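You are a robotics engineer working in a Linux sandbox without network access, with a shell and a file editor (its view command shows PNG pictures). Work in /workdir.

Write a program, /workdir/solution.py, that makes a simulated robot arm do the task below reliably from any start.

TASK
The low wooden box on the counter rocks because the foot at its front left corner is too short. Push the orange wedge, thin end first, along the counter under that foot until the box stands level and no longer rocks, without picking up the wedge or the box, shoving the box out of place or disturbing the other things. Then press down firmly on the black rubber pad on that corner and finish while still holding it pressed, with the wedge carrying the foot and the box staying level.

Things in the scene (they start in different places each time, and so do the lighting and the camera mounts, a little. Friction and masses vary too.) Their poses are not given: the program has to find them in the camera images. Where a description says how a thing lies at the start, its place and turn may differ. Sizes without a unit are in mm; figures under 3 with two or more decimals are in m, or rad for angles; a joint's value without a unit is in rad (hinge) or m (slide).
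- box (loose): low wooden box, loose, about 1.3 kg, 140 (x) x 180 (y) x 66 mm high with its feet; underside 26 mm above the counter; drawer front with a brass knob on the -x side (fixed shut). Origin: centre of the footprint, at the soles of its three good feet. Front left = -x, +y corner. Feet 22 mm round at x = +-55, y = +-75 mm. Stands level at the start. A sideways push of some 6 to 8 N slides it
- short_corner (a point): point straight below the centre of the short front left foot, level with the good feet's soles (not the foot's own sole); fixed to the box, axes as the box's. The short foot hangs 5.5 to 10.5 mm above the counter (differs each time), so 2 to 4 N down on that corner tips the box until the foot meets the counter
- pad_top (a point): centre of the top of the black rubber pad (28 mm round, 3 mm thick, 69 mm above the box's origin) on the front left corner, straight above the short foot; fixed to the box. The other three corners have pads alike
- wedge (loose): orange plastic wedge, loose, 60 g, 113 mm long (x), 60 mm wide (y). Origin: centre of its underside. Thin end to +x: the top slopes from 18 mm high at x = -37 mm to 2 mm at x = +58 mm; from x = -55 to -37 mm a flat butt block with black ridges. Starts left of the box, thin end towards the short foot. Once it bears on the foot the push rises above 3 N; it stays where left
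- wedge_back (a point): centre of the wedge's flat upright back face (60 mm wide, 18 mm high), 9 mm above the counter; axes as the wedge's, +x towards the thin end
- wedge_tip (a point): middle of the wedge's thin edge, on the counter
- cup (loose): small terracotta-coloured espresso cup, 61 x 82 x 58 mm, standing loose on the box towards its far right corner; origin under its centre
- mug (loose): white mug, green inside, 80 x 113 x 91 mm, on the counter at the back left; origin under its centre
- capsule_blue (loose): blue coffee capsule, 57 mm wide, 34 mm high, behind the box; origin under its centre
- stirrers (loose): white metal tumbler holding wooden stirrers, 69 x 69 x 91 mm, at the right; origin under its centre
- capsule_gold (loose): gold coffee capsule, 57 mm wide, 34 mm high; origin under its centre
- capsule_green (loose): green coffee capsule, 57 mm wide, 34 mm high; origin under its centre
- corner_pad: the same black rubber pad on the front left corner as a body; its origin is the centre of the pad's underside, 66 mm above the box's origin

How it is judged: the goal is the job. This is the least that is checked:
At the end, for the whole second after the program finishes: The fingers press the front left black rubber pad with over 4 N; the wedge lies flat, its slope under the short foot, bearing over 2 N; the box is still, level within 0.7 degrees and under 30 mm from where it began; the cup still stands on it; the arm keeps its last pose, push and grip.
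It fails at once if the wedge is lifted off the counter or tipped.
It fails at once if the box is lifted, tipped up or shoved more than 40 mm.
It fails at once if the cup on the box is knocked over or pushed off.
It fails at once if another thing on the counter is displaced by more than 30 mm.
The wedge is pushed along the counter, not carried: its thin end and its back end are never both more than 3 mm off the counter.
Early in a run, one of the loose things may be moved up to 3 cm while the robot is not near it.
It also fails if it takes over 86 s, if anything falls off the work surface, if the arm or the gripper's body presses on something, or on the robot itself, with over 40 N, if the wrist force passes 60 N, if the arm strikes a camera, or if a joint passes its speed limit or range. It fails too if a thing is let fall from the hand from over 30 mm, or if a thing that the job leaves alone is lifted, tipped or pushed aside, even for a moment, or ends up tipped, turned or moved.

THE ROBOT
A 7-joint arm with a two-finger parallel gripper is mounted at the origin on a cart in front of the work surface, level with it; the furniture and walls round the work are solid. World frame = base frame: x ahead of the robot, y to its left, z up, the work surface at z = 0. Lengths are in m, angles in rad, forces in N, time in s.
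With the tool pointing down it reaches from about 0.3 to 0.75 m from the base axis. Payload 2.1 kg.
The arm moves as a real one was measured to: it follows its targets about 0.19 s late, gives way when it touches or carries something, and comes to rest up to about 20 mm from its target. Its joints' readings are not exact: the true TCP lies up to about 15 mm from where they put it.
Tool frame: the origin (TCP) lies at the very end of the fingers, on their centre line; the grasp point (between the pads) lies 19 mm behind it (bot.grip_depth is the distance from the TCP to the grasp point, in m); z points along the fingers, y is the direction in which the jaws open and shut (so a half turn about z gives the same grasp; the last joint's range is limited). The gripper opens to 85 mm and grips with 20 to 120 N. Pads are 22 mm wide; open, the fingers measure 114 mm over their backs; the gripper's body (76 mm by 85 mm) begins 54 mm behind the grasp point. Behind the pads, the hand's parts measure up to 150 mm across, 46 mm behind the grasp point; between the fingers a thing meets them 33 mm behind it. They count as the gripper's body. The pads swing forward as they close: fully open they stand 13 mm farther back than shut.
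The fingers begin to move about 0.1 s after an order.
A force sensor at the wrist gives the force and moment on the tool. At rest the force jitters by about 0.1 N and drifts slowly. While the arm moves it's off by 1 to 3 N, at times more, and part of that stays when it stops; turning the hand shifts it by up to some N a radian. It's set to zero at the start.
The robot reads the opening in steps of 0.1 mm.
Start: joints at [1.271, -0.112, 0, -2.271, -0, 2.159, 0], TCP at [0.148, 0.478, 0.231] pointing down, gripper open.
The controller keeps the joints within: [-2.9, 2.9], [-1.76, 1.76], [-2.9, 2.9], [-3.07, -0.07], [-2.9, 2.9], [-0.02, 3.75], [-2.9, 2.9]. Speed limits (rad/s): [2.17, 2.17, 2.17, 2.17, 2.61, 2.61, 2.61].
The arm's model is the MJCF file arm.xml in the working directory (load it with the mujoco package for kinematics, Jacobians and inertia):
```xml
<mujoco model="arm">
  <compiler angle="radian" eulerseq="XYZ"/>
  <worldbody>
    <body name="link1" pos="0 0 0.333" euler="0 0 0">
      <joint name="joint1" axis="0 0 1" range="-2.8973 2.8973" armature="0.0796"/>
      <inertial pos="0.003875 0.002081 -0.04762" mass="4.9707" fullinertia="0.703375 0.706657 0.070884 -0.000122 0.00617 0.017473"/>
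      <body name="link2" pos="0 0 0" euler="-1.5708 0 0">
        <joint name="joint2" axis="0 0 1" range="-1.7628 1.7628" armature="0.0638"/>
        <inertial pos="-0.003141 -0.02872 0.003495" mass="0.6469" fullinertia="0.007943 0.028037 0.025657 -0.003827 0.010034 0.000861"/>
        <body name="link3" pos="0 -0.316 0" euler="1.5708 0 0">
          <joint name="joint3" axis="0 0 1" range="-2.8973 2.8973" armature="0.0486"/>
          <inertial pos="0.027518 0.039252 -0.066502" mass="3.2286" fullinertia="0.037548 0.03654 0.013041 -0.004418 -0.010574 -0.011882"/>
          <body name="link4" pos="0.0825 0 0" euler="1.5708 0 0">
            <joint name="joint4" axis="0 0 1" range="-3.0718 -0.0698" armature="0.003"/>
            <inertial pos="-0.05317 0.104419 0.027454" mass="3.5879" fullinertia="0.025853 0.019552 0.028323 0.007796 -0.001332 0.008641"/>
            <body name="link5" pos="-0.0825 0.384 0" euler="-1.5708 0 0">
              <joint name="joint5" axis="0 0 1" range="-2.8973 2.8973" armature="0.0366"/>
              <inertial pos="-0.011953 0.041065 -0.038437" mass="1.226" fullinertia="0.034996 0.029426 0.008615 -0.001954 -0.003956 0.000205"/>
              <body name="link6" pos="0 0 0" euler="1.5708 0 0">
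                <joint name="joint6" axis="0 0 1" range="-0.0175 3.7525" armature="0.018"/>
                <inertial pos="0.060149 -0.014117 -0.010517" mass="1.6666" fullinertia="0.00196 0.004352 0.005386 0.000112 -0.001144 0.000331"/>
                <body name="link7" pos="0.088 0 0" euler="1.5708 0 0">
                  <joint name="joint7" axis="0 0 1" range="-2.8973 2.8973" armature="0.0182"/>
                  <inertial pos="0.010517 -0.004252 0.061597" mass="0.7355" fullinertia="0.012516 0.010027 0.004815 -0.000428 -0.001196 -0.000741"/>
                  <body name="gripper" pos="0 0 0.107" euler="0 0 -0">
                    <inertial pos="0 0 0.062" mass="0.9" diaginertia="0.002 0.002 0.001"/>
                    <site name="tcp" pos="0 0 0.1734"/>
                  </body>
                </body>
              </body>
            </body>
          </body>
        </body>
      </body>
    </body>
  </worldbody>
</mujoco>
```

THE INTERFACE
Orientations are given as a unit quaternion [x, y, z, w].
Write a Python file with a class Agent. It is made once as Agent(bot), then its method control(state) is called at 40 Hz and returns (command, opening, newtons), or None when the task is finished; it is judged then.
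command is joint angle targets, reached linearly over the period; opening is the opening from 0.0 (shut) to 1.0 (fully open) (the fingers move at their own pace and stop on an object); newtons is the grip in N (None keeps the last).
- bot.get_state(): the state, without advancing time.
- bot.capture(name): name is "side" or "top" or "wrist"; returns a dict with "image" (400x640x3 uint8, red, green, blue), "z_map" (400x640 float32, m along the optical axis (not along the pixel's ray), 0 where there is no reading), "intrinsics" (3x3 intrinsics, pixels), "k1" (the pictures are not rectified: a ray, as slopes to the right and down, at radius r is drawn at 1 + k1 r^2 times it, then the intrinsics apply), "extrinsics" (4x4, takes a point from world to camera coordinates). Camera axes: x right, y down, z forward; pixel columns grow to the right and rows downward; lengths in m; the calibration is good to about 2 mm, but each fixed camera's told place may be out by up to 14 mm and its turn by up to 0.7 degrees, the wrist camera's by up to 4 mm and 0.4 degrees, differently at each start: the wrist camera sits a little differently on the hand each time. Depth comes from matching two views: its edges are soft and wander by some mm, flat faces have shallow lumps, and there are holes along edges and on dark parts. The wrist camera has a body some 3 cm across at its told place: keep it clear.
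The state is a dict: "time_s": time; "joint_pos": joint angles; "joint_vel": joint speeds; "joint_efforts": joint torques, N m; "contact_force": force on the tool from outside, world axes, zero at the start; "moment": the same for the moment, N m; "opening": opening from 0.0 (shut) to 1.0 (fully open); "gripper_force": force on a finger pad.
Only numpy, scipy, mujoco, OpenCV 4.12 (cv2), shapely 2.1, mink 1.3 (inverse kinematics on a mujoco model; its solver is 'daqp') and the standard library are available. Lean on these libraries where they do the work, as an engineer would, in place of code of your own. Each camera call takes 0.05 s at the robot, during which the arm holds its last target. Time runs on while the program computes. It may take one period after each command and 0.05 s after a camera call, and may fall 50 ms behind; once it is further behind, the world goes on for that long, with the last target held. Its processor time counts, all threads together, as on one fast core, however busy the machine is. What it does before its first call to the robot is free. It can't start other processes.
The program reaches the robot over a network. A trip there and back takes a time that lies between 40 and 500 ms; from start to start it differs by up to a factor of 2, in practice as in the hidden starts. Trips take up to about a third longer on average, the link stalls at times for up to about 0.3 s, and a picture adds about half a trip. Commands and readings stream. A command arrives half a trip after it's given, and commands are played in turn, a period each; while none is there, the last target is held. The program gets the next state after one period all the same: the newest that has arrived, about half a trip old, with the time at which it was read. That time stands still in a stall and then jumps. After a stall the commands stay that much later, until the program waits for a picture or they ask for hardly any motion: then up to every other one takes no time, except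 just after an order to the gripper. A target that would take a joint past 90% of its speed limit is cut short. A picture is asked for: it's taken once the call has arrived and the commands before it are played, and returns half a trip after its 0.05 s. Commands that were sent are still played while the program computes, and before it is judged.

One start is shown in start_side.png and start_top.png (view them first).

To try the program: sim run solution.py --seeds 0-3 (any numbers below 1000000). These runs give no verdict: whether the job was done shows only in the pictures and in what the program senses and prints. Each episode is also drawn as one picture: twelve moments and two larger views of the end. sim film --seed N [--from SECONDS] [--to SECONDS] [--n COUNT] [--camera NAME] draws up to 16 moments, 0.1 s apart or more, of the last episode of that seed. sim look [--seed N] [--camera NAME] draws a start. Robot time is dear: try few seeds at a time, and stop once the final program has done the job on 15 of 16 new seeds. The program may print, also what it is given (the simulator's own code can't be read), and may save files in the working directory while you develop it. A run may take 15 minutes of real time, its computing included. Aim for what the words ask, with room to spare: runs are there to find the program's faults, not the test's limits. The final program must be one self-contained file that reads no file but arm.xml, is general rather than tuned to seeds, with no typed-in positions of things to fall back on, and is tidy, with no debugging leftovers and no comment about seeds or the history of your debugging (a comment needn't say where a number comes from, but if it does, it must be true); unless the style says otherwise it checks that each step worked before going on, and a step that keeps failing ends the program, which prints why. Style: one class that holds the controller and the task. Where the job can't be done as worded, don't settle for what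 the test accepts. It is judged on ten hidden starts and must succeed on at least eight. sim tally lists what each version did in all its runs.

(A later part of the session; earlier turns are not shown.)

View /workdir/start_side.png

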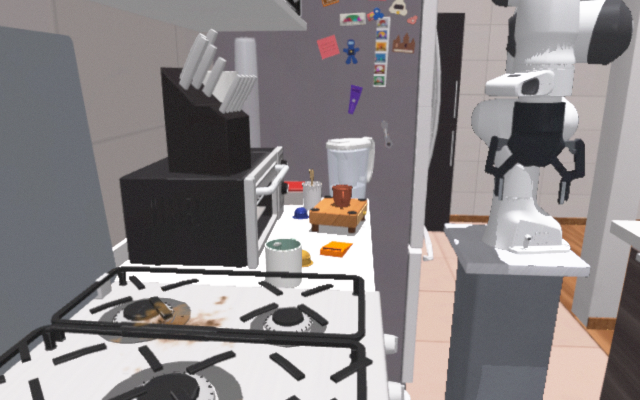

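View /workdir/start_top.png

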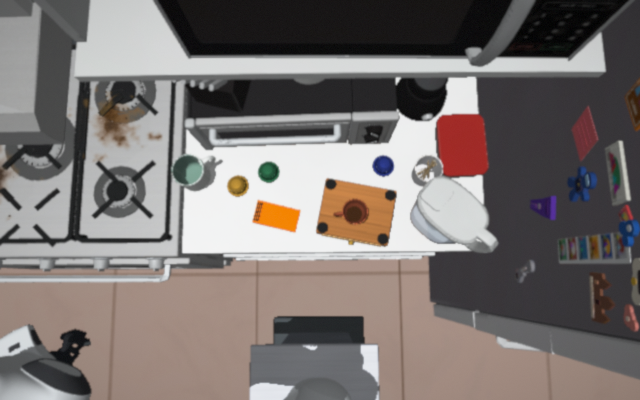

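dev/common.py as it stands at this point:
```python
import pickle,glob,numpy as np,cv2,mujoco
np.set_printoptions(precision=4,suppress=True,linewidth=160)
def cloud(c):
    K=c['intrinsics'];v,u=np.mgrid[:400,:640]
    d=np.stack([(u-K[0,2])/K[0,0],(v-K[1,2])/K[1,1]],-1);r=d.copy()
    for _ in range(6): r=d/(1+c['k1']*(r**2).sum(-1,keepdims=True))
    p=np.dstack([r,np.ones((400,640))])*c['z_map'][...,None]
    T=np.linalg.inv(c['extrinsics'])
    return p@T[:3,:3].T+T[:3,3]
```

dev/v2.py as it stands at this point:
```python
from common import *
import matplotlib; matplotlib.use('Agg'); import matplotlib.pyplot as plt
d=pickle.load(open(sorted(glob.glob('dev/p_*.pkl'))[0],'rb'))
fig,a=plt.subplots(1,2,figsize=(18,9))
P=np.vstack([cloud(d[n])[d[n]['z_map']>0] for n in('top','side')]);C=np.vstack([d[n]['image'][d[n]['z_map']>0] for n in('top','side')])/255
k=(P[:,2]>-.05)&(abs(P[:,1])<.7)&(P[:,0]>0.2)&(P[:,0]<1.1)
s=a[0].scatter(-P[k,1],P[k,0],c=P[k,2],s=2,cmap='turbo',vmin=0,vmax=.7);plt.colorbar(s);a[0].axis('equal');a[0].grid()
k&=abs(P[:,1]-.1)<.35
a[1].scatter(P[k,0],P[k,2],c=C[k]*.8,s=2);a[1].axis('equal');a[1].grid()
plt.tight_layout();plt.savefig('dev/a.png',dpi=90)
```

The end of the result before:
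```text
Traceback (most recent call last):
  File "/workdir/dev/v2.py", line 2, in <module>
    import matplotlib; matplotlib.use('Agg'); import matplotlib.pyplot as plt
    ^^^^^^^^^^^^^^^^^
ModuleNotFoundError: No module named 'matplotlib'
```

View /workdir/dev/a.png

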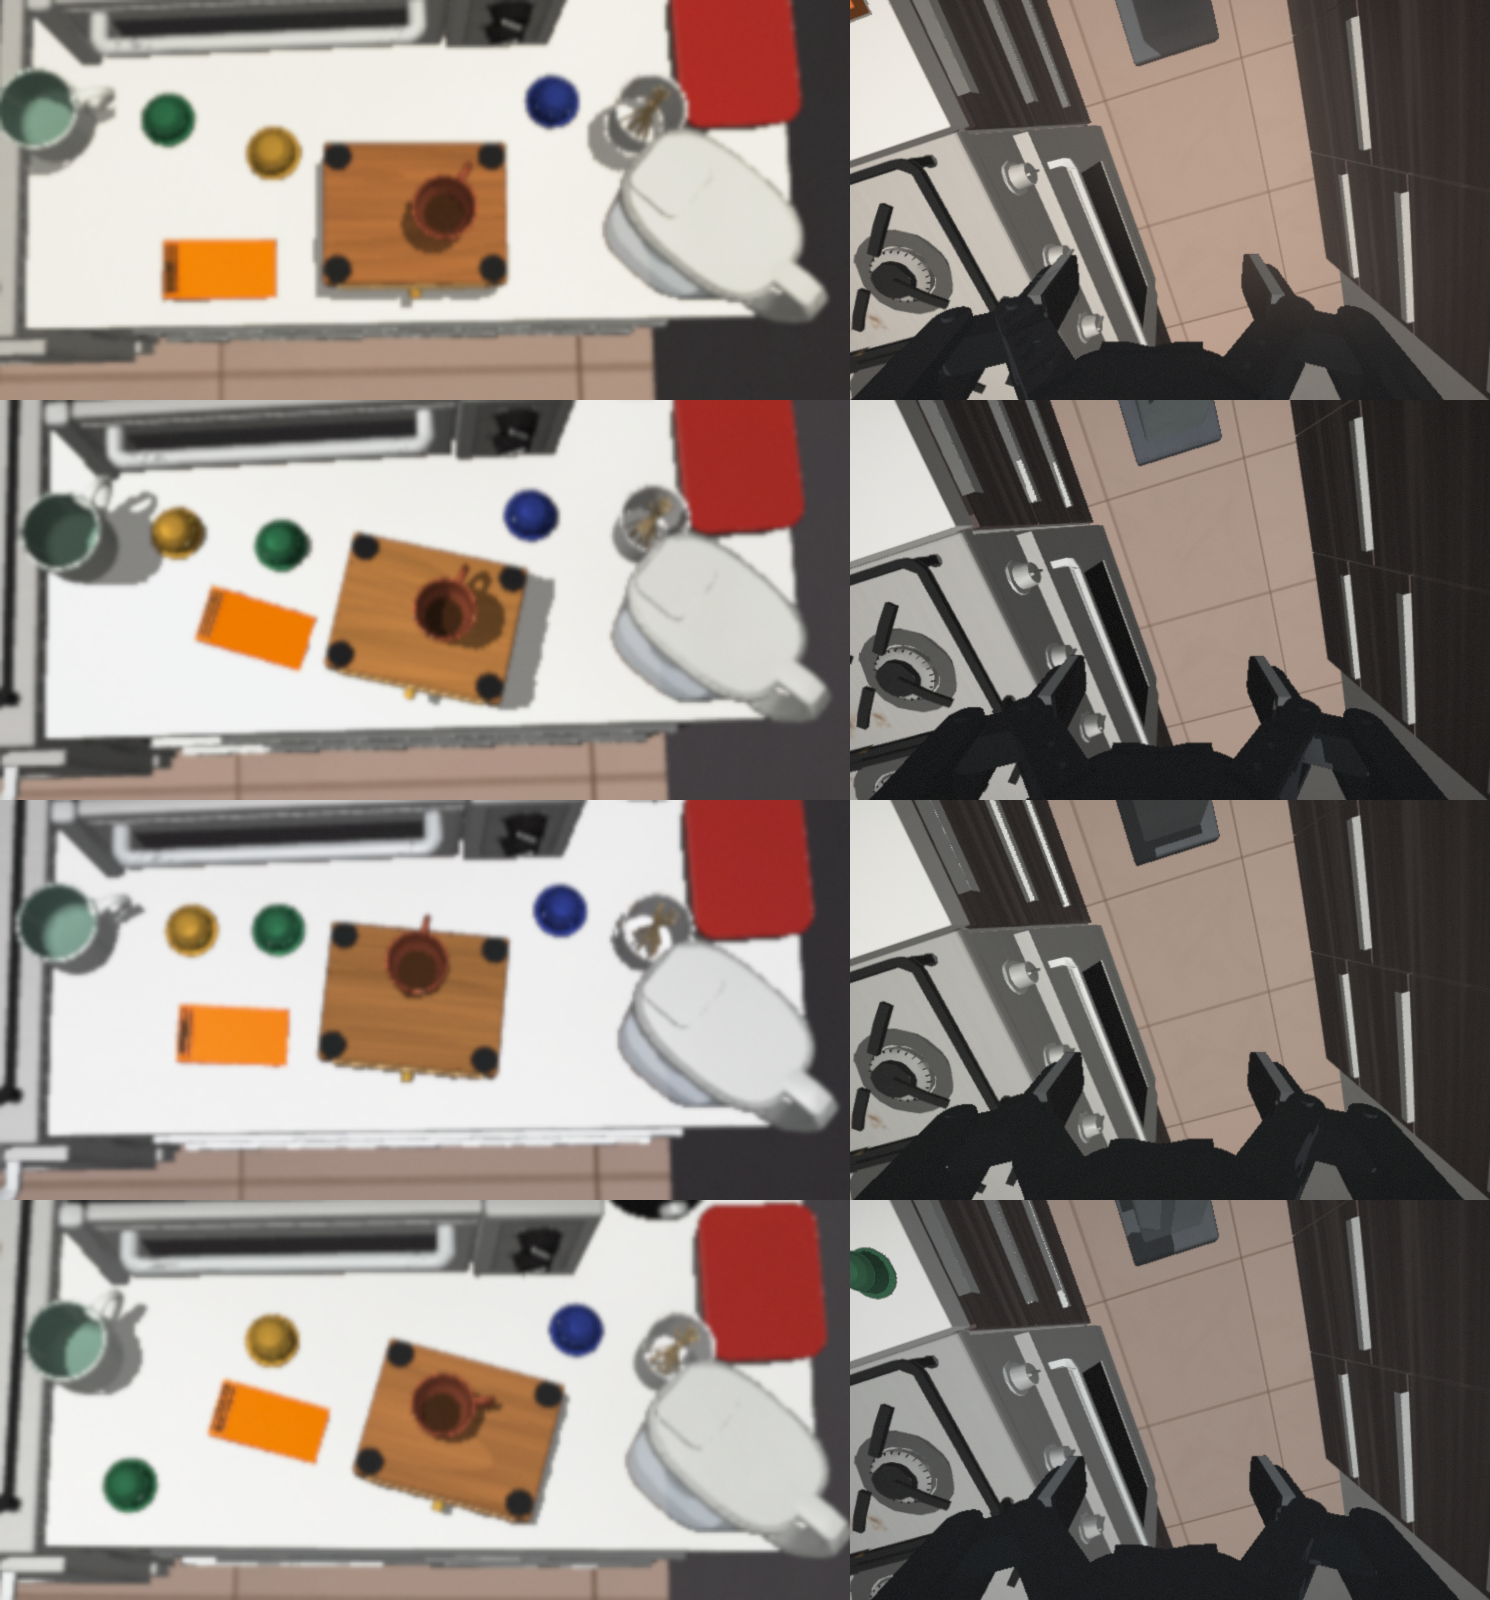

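```bash
cd /workdir; cat > dev/v2.py <<'E'
from common import *
d=pickle.load(open(sorted(glob.glob('dev/p_*.pkl'))[0],'rb'))
P=np.vstack([cloud(d[n])[d[n]['z_map']>0] for n in('top','side')]);C=np.vstack([d[n]['image'][d[n]['z_map']>0] for n in('top','side')])
A=np.zeros((900,1000,3),np.uint8);B=np.full((900,800,3),90,np.uint8)
for p,c in zip(P[np.argsort(P[:,2])],C[np.argsort(P[:,2])]):
    if p[2]>-.05:
        if p[2]<.4:cv2.circle(A,(int(500-p[1]*1000),int(1100-p[0]*1000)),1,c[::-1].tolist(),-1)
        if abs(p[1]-.1)<.3: cv2.circle(B,(int(p[0]*1000-200),int(850-p[2]*1000)),1,c[::-1].tolist(),-1)
for t in np.arange(-.5,1.1,.1):
    cv2.line(A,(int(500-t*1000),0),(int(500-t*1000),900),(0,255,0));cv2.putText(A,'%.1f'%t,(int(500-t*1000),890),0,.5,(0,255,255))
    cv2.line(A,(0,int(1100-t*1000)),(1000,int(1100-t*1000)),(0,255,0));cv2.putText(A,'%.1f'%t,(0,int(1100-t*1000)),0,.5,(0,255,255))
    cv2.line(B,(int(t*1000-200),0),(int(t*1000-200),900),(0,255,0));cv2.putText(B,'%.1f'%t,(int(t*1000-200),890),0,.5,(0,255,255))
    cv2.line(B,(0,int(850-t*1000)),(1000,int(850-t*1000)),(0,255,0));cv2.putText(B,'%.1f'%t,(0,int(850-t*1000)),0,.5,(0,255,255))
cv2.imwrite('dev/a.png',np.hstack([A,B]))
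E
python dev/v2.py
```

View /workdir/dev/a.png

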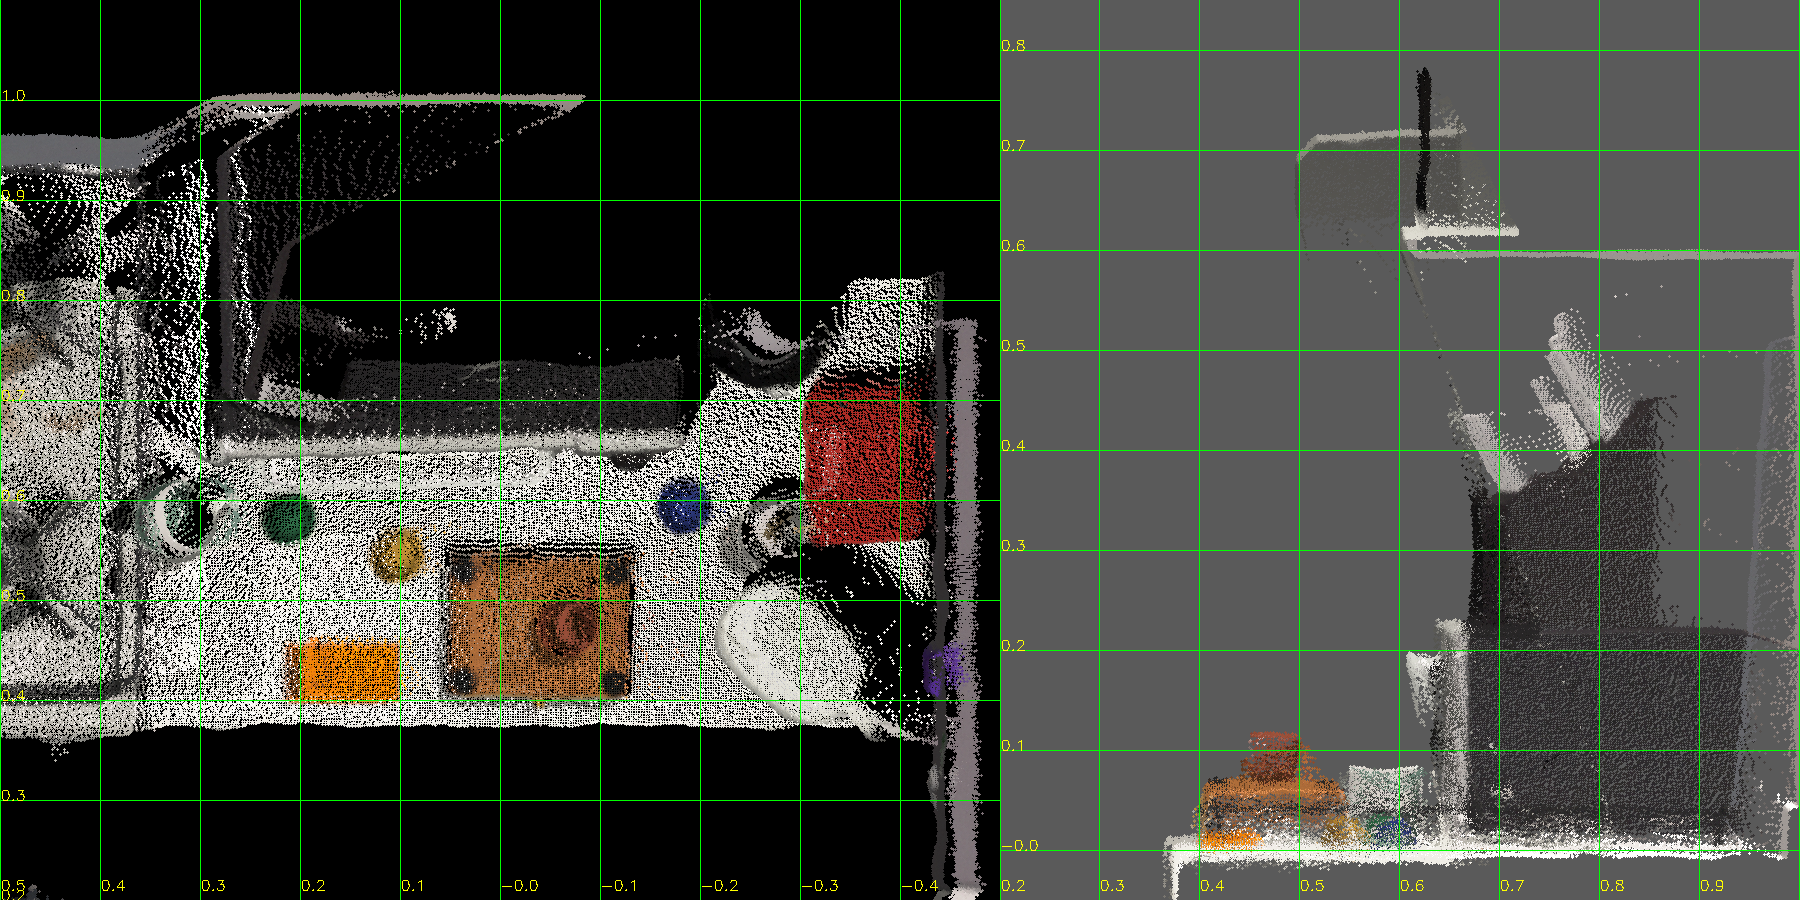

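```bash
cd /workdir; for s in $(seq 4 23); do sim look --seed $s --camera top >/dev/null; done; ls pics; python - <<'E'
import cv2,numpy as np,glob
im=[cv2.resize(cv2.imread(glob.glob(f'pics/look_{s}*.png')[0])[125:275,160:450],None,fx=1.5,fy=1.5) for s in range(4,24)]
cv2.imwrite('dev/a.png',np.vstack([np.hstack(im[i:i+4]) for i in range(0,20,4)]))
E
cat > dev/probe2.py <<'E'
import numpy as np, pickle, time, mujoco, mink
from scipy.spatial.transform import Rotation as Ro
class Agent:
    def __init__(s,bot):
        s.bot=bot
        s.m=mujoco.MjModel.from_xml_path('arm.xml'); s.c=mink.Configuration(s.m)
        s.t=mink.FrameTask('tcp','site',1.,.5); s.po=mink.PostureTask(s.m,[0,0,.02,0,0,0,0]); s.po.set_target(np.zeros(7))
        s.q=np.array([1.271,-.112,0,-2.271,0,2.159,0]); s.c.update(s.q); s.p=np.array([.148,.478,.231,1.271])
        s.log=[];s.pics=[];s.g=s.run();s.op=.35;s.tag=''
    def ik(s,p):
        R=Ro.from_euler('xz',[np.pi,p[3]]).as_matrix()
        s.t.set_target(mink.SE3.from_rotation_and_translation(mink.SO3.from_matrix(R),p[:3]))
        for _ in range(3): s.c.integrate_inplace(mink.solve_ik(s.c,[s.t,s.po],1.,'daqp',1e-6),1.)
        return s.c.q
    def mv(s,p,T,lin=False,w=1.5):
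        a=s.p.copy();p=np.array(p);n=int(T*40)
        for i in range(1,n+1):
            u=i/n; u=u if lin else u**3*(10-15*u+6*u*u)
            s.p=a+(p-a)*u; yield
        for i in range(int(w*40)): yield
    def cap(s,n='wrist'):
        c=s.bot.capture(n);c['state']=s.bot.get_state();s.pics.append(c)
    def run(s):
        s.cap('top')
        h=np.pi/2
        yield from s.mv([.44,.12,.2,h],3); s.cap()
        yield from s.mv([.44,.1,.12,h],1.5); s.cap()
        yield from s.mv([.44,.23,.12,h],2); s.cap()
        yield from s.mv([.44,.23,.05,h],2); s.cap()
        yield from s.mv([.44,.18,.05,h],4,True); s.cap()
        yield from s.mv([.44,.15,.05,h],8,True); s.cap()
        yield from s.mv([.44,.15,.12,h],2);s.op=0
        yield from s.mv([.43,.04,.12,h],2); s.cap()
        pickle.dump((s.log,s.pics),open('/workdir/dev/q.pkl','wb'))
    def control(s,st):
        try: next(s.g)
        except StopIteration: return None
        q=s.ik(s.p); s.log.append((st,s.p.copy(),q.copy()))
        return q,s.op,20
E
sim run dev/probe2.py --seeds 0
```

View /workdir/dev/a.png

```text
look_1.png
look_10.png
look_11.png
look_12.png
look_13.png
look_14.png
look_15.png
look_16.png
look_17.png
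look_18.png
look_19.png
look_2.png
look_20.png
look_21.png
look_3.png
look_4.png
look_5.png
look_6.png
look_7.png
look_8.png
look_9.png
seed 0: ran (42.55 s, 0.05 s of it while the program computed)
  peaks (forces smoothed over 0.04 s; joint_speed as a share of its limit): {'wrist_N': 1.1, 'joint_speed': 0.33}
seed 0 drawn, picture: /workdir/pics/film_5_0.png
1 run
Traceback (most recent call last):
  File "<stdin>", line 2, in <module>
IndexError: list index out of range
```

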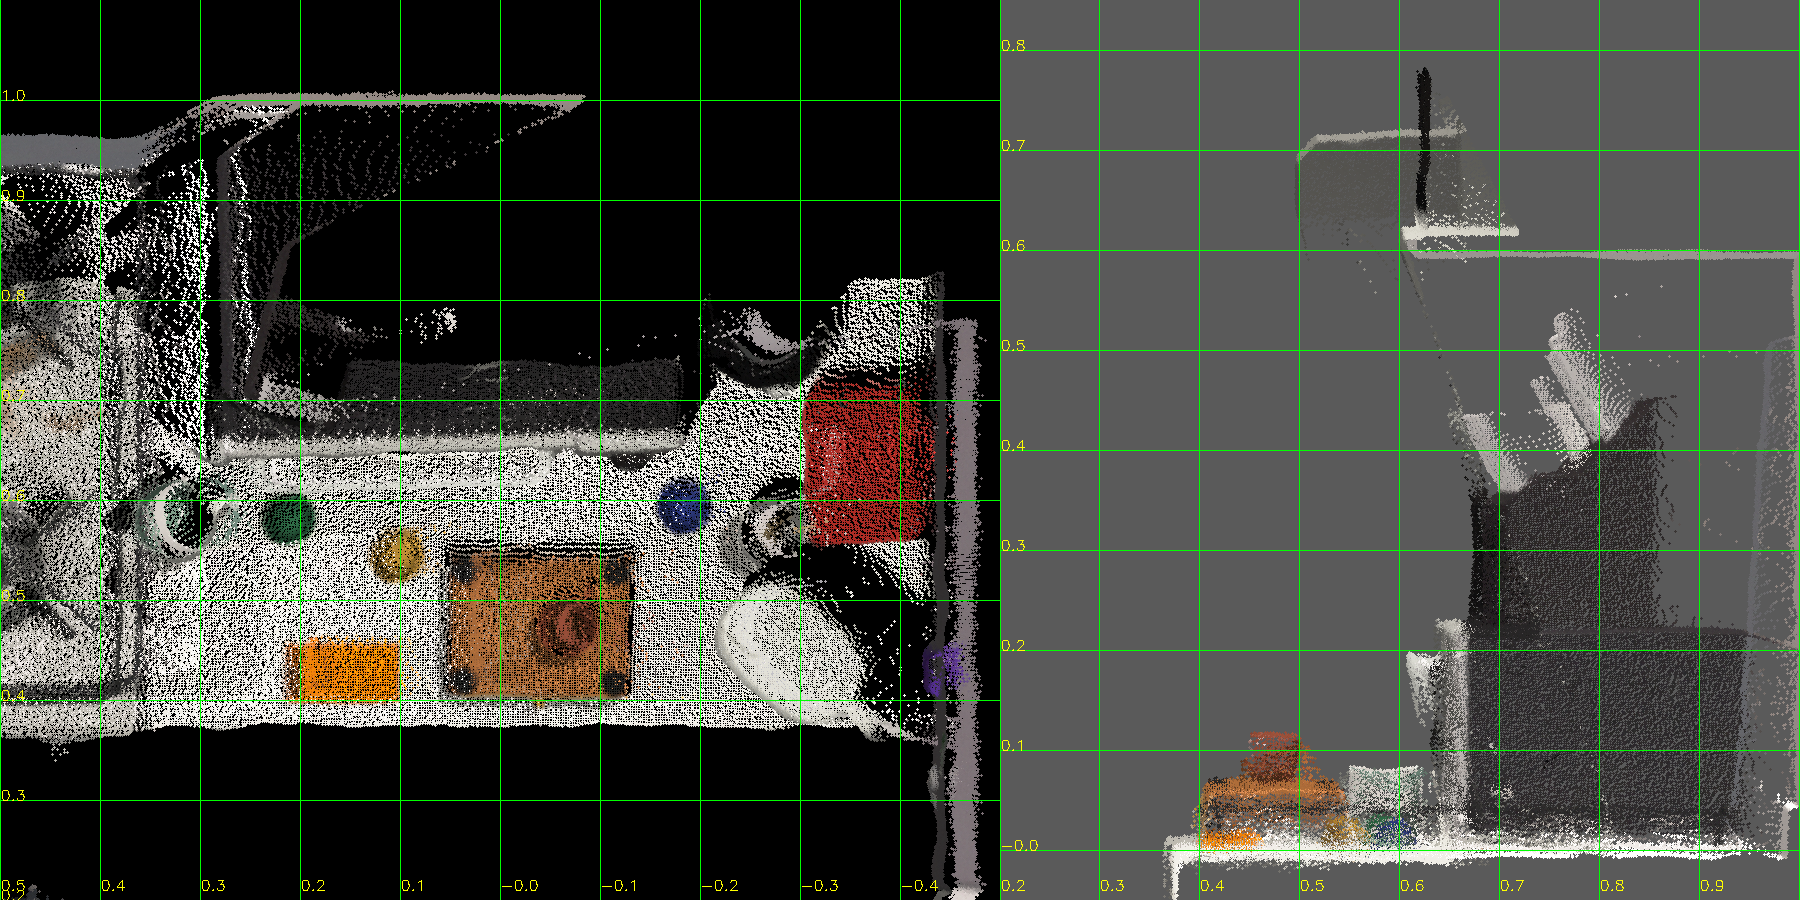

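```bash
cd /workdir; cat >> dev/common.py <<'E'
_m=mujoco.MjModel.from_xml_path('/workdir/arm.xml');_d=mujoco.MjData(_m)
def fk(q):
    _d.qpos[:]=q;mujoco.mj_forward(_m,_d);T=np.eye(4);T[:3,:3]=_d.site_xmat[0].reshape(3,3);T[:3,3]=_d.site_xpos[0];return T
def plot(t,panels,fn,W=1700,H=230):
    out=[];cols=[(0,0,255),(0,160,0),(255,0,0),(0,170,220),(200,0,200),(200,200,0),(0,0,0)]
    for name,Y in panels:
        Y=np.asarray(Y).reshape(len(t),-1);im=np.full((H,W,3),255,np.uint8);lo,hi=Y.min(),Y.max()+1e-9
        X=lambda x:50+(x-t[0])/(t[-1]-t[0])*(W-60);V=lambda y:H-15-(y-lo)/(hi-lo)*(H-30)
        s=10**np.floor(np.log10((hi-lo)/3));s*=[1,2,5][int((hi-lo)/s>10)+int((hi-lo)/s>20)]
        for y in np.arange(np.ceil(lo/s)*s,hi,s): cv2.line(im,(50,int(V(y))),(W,int(V(y))),(220,)*3);cv2.putText(im,'%g'%round(y,5),(0,int(V(y))+4),0,.4,(0,0,0))
        for x in np.arange(np.ceil(t[0]),t[-1],2 if t[-1]-t[0]>25 else 1): cv2.line(im,(int(X(x)),0),(int(X(x)),H),(220,)*3);cv2.putText(im,'%d'%x,(int(X(x)),H-2),0,.4,(0,0,0))
        for y,c in zip(Y.T,cols): cv2.polylines(im,[np.c_[X(t),V(y)].astype(np.int32)],False,c,1,cv2.LINE_AA)
        cv2.putText(im,name,(60,14),0,.5,(0,0,0));out.append(im)
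    cv2.imwrite(fn,np.vstack(out))
E
cat > dev/v3.py <<'E'
from common import *
im=[cv2.resize(cv2.imread(f'pics/look_{s}.png')[125:275,160:450],None,fx=1.5,fy=1.5) for s in range(2,22)]
cv2.imwrite('dev/a.png',np.vstack([np.hstack(im[i:i+4]) for i in range(0,20,4)]))
log,pics=pickle.load(open('dev/q.pkl','rb'))
t=np.array([l[0]['time_s'] for l in log]);Q=np.array([l[0]['joint_pos'] for l in log]);T=np.array([fk(q) for q in Q]);P=np.array([l[1] for l in log]);Qr=np.array([l[2] for l in log])
plot(t,[('ref',P[:,:3]),('err mm',np.clip((T[:,:3,3]-P[:,:3])*1e3,-25,25)),('qerr',np.clip(Q-Qr,-.05,.05)),('F',[l[0]['contact_force'] for l in log]),('qd',np.clip([l[0]['joint_vel'] for l in log],-.05,.05))],'dev/b.png')
ims=[p['image'] for p in pics[1:]]+[cv2.applyColorMap(np.uint8(np.clip(pics[i]['z_map']*800,0,255)),cv2.COLORMAP_TURBO) for i in(2,6)]
cv2.imwrite('dev/c.png',np.vstack([np.hstack(ims[i:i+3]) for i in(0,3,6)])[...,::-1])
for p in pics[1:]: print((np.linalg.inv(fk(p['state']['joint_pos']))@np.linalg.inv(p['extrinsics']))[:3,3],p['z_map'][p['z_map']>0].min())
E
python dev/v3.py
```

View /workdir/dev/a.png

View /workdir/dev/b.png

View /workdir/dev/c.png

```text
[-0.0755 -0.004  -0.143 ] 0.056264088
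[-0.0755 -0.004  -0.143 ] 0.056017216
[-0.0755 -0.004  -0.143 ] 0.056338575
[-0.0755 -0.004  -0.143 ] 0.05653346
[-0.0755 -0.004  -0.143 ] 0.05664719
[-0.0755 -0.004  -0.143 ] 0.056891598
[-0.0755 -0.004  -0.143 ] 0.056709163
```

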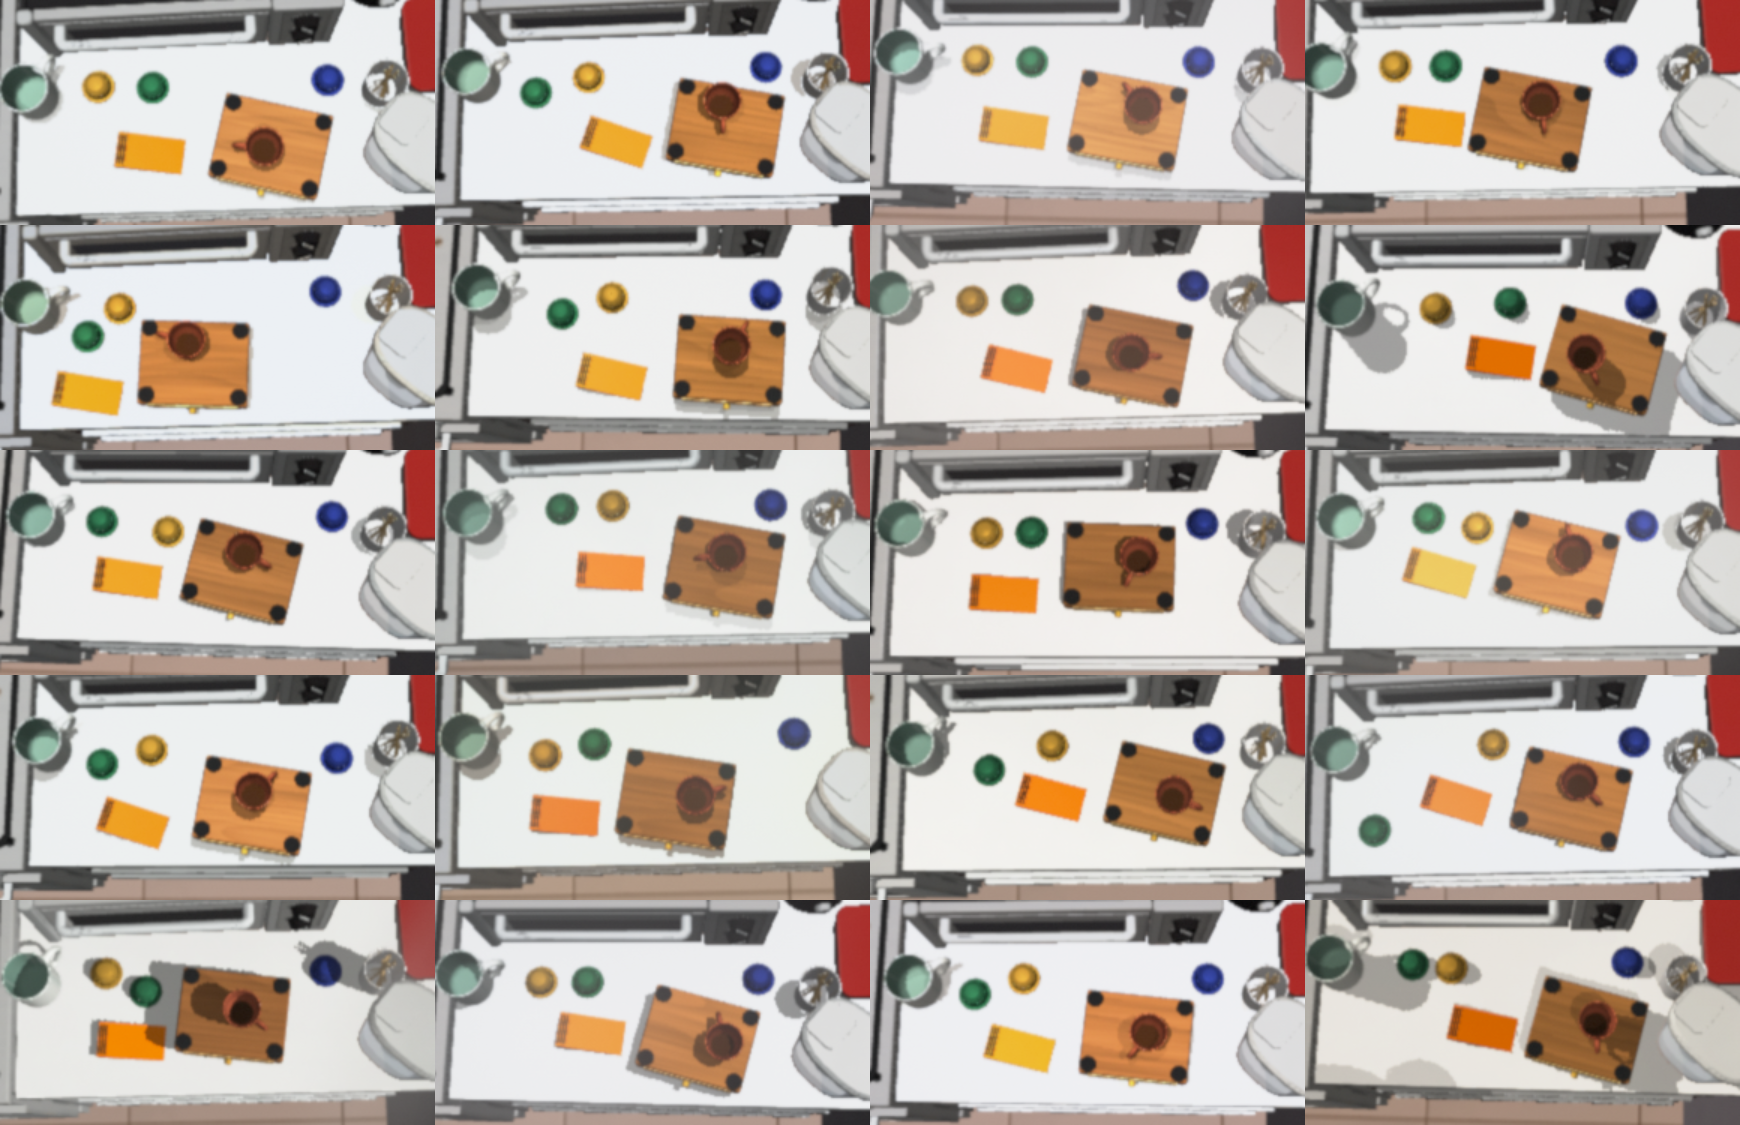

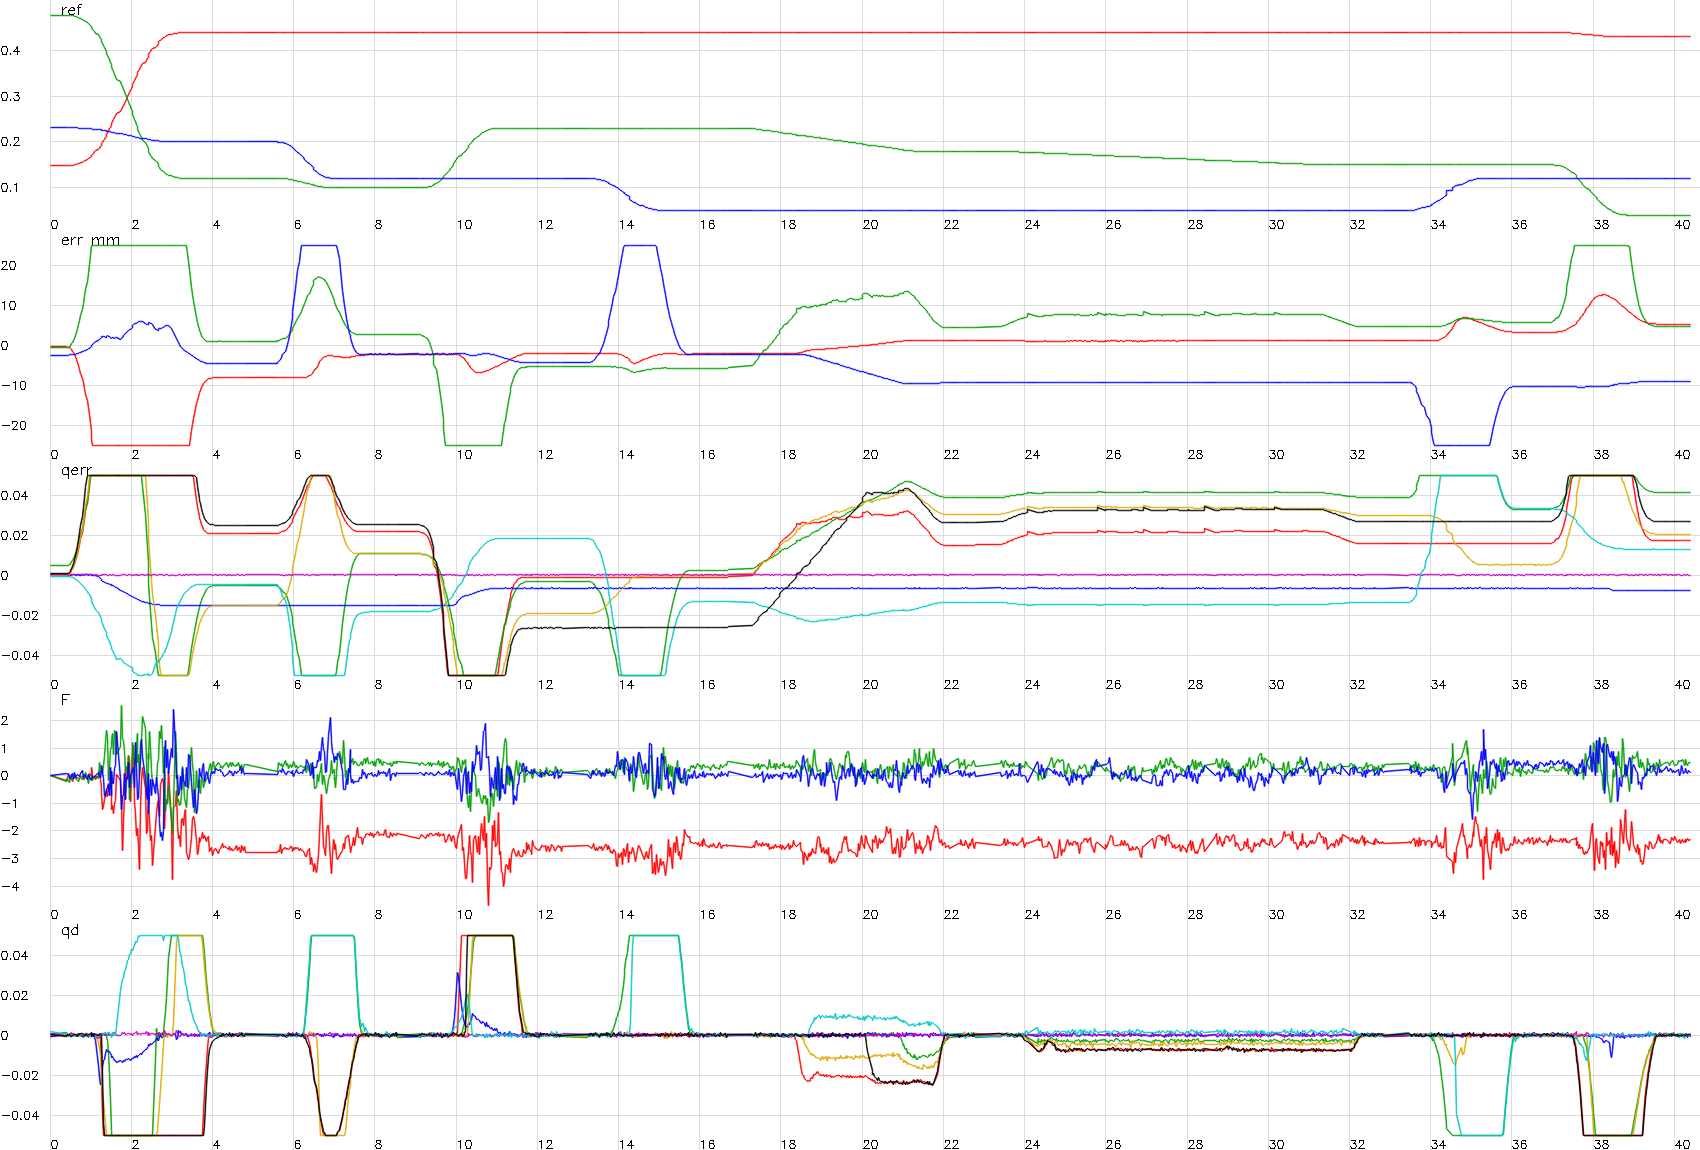

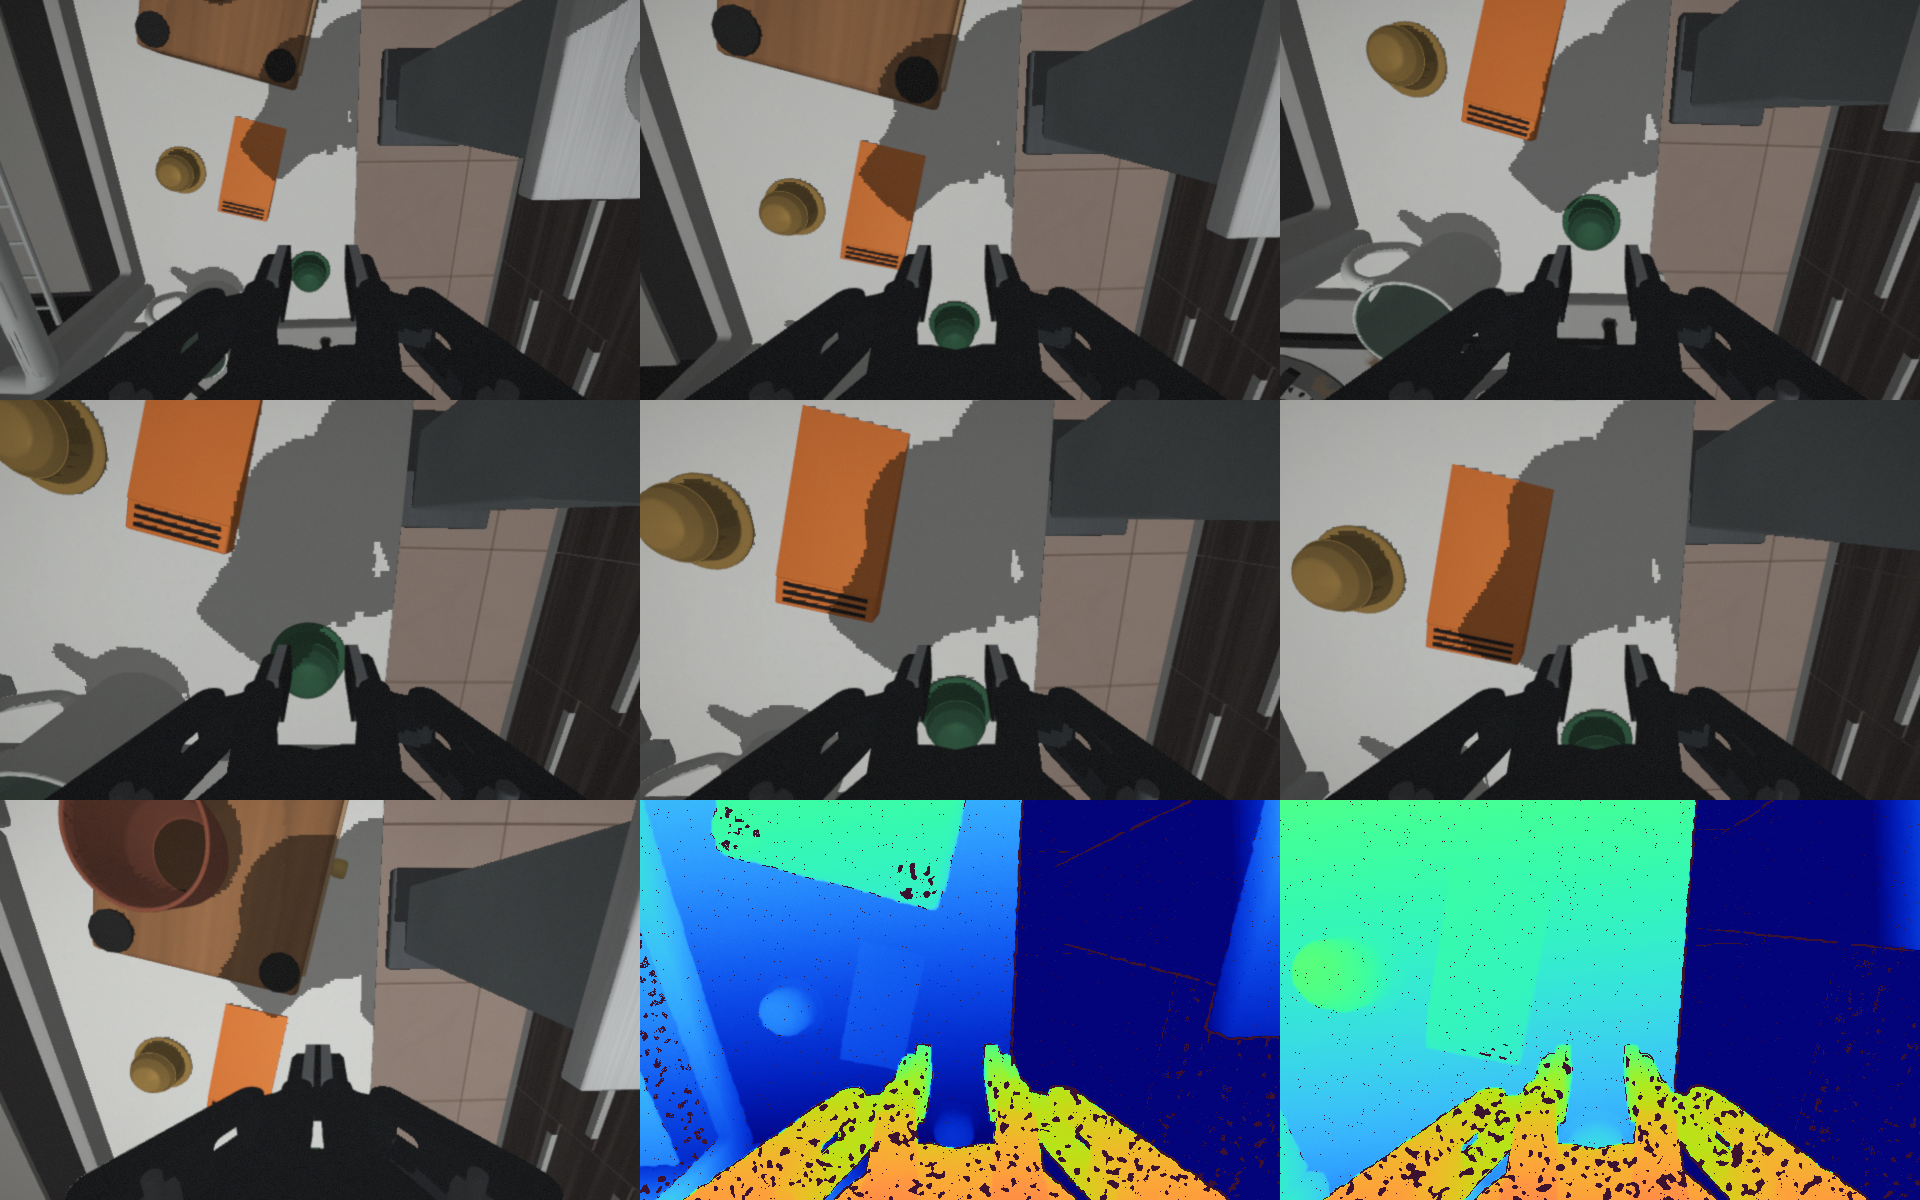

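```bash
cd /workdir; cat > dev/id.py <<'E'
from common import *
log,pics=pickle.load(open('dev/q.pkl','rb'))
t=np.array([l[0]['time_s'] for l in log]);Q=np.array([l[0]['joint_pos'] for l in log]);V=np.array([l[0]['joint_vel'] for l in log]);Qr=np.array([l[2] for l in log]);E=np.array([l[0]['joint_efforts'] for l in log])
from common import _m,_d
G=[];J=[]
for q in Q:
    fk(q);G.append(_d.qfrc_bias.copy());j=np.zeros((6,7));mujoco.mj_jacSite(_m,_d,j[:3],j[3:],0);J.append(j)
G=np.array(G);J=np.array(J);tau=E-G
print(np.diff(t)[:200].round(3))
K=np.array([np.diag([40,30,50,25,35,25,10.])+j.T@np.diag([400,400,400,15,15,15.])@j for j in J])
K2=np.array([np.diag([40,30,50,25,35,25,10.])+j.T@np.diag([750,750,750,15,15,15.])@j for j in J])
e=np.roll(Qr,18,0)-Q
plot(t,[('tau',tau),('K e',np.clip(np.einsum('nij,nj->ni',K,e),-3,3)),('K2 e',np.clip(np.einsum('nij,nj->ni',K2,e),-3,3)),('qd',np.clip(V,-.02,.02))],'dev/b.png',H=300)
E
python dev/id.py
```

View /workdir/dev/b.png

```text
[0.408 0.025 0.025 0.025 0.025 0.    0.025 0.025 0.025 0.025 0.025 0.025 0.025 0.025 0.025 0.025 0.042 0.025 0.025 0.025 0.05  0.025 0.025 0.025 0.017 0.008
 0.025 0.025 0.025 0.025 0.058 0.025 0.025 0.025 0.017 0.025 0.025 0.025 0.025 0.025 0.    0.008 0.025 0.025 0.025 0.025 0.017 0.017 0.025 0.025 0.025 0.025
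 0.1   0.025 0.017 0.017 0.025 0.025 0.025 0.025 0.033 0.025 0.025 0.025 0.025 0.    0.017 0.025 0.025 0.025 0.025 0.017 0.017 0.025 0.025 0.025 0.025 0.058
 0.025 0.025 0.025 0.    0.008 0.025 0.025 0.025 0.025 0.083 0.025 0.025 0.017 0.    0.    0.025 0.025 0.025 0.025 0.025 0.025 0.025 0.025 0.025 0.025 0.058
 0.025 0.025 0.05  0.025 0.025 0.025 0.025 0.025 0.025 0.025 0.025 0.025 0.    0.    0.017 0.025 0.025 0.025 0.025 0.058 0.025 0.025 0.025 0.05  0.025 0.025
 0.025 0.008 0.017 0.025 0.025 0.025 0.025 0.05  0.025 0.025 0.025 0.017 0.    0.    0.025 0.025 0.025 0.025 0.025 0.075 0.025 0.025 0.    0.008 0.025 0.025
 0.025 0.025 0.05  0.025 0.025 0.025 0.025 0.033 0.025 0.025 0.025 0.017 0.025 0.025 0.025 0.025 0.025 0.    0.    0.017 0.025 0.025 0.025 0.025 0.775 0.
 0.    0.025 0.025 0.025 0.025 0.025 0.083 0.025 0.025 0.017 0.025 0.025 0.025 0.025 0.008 0.008 0.025 0.025]
```

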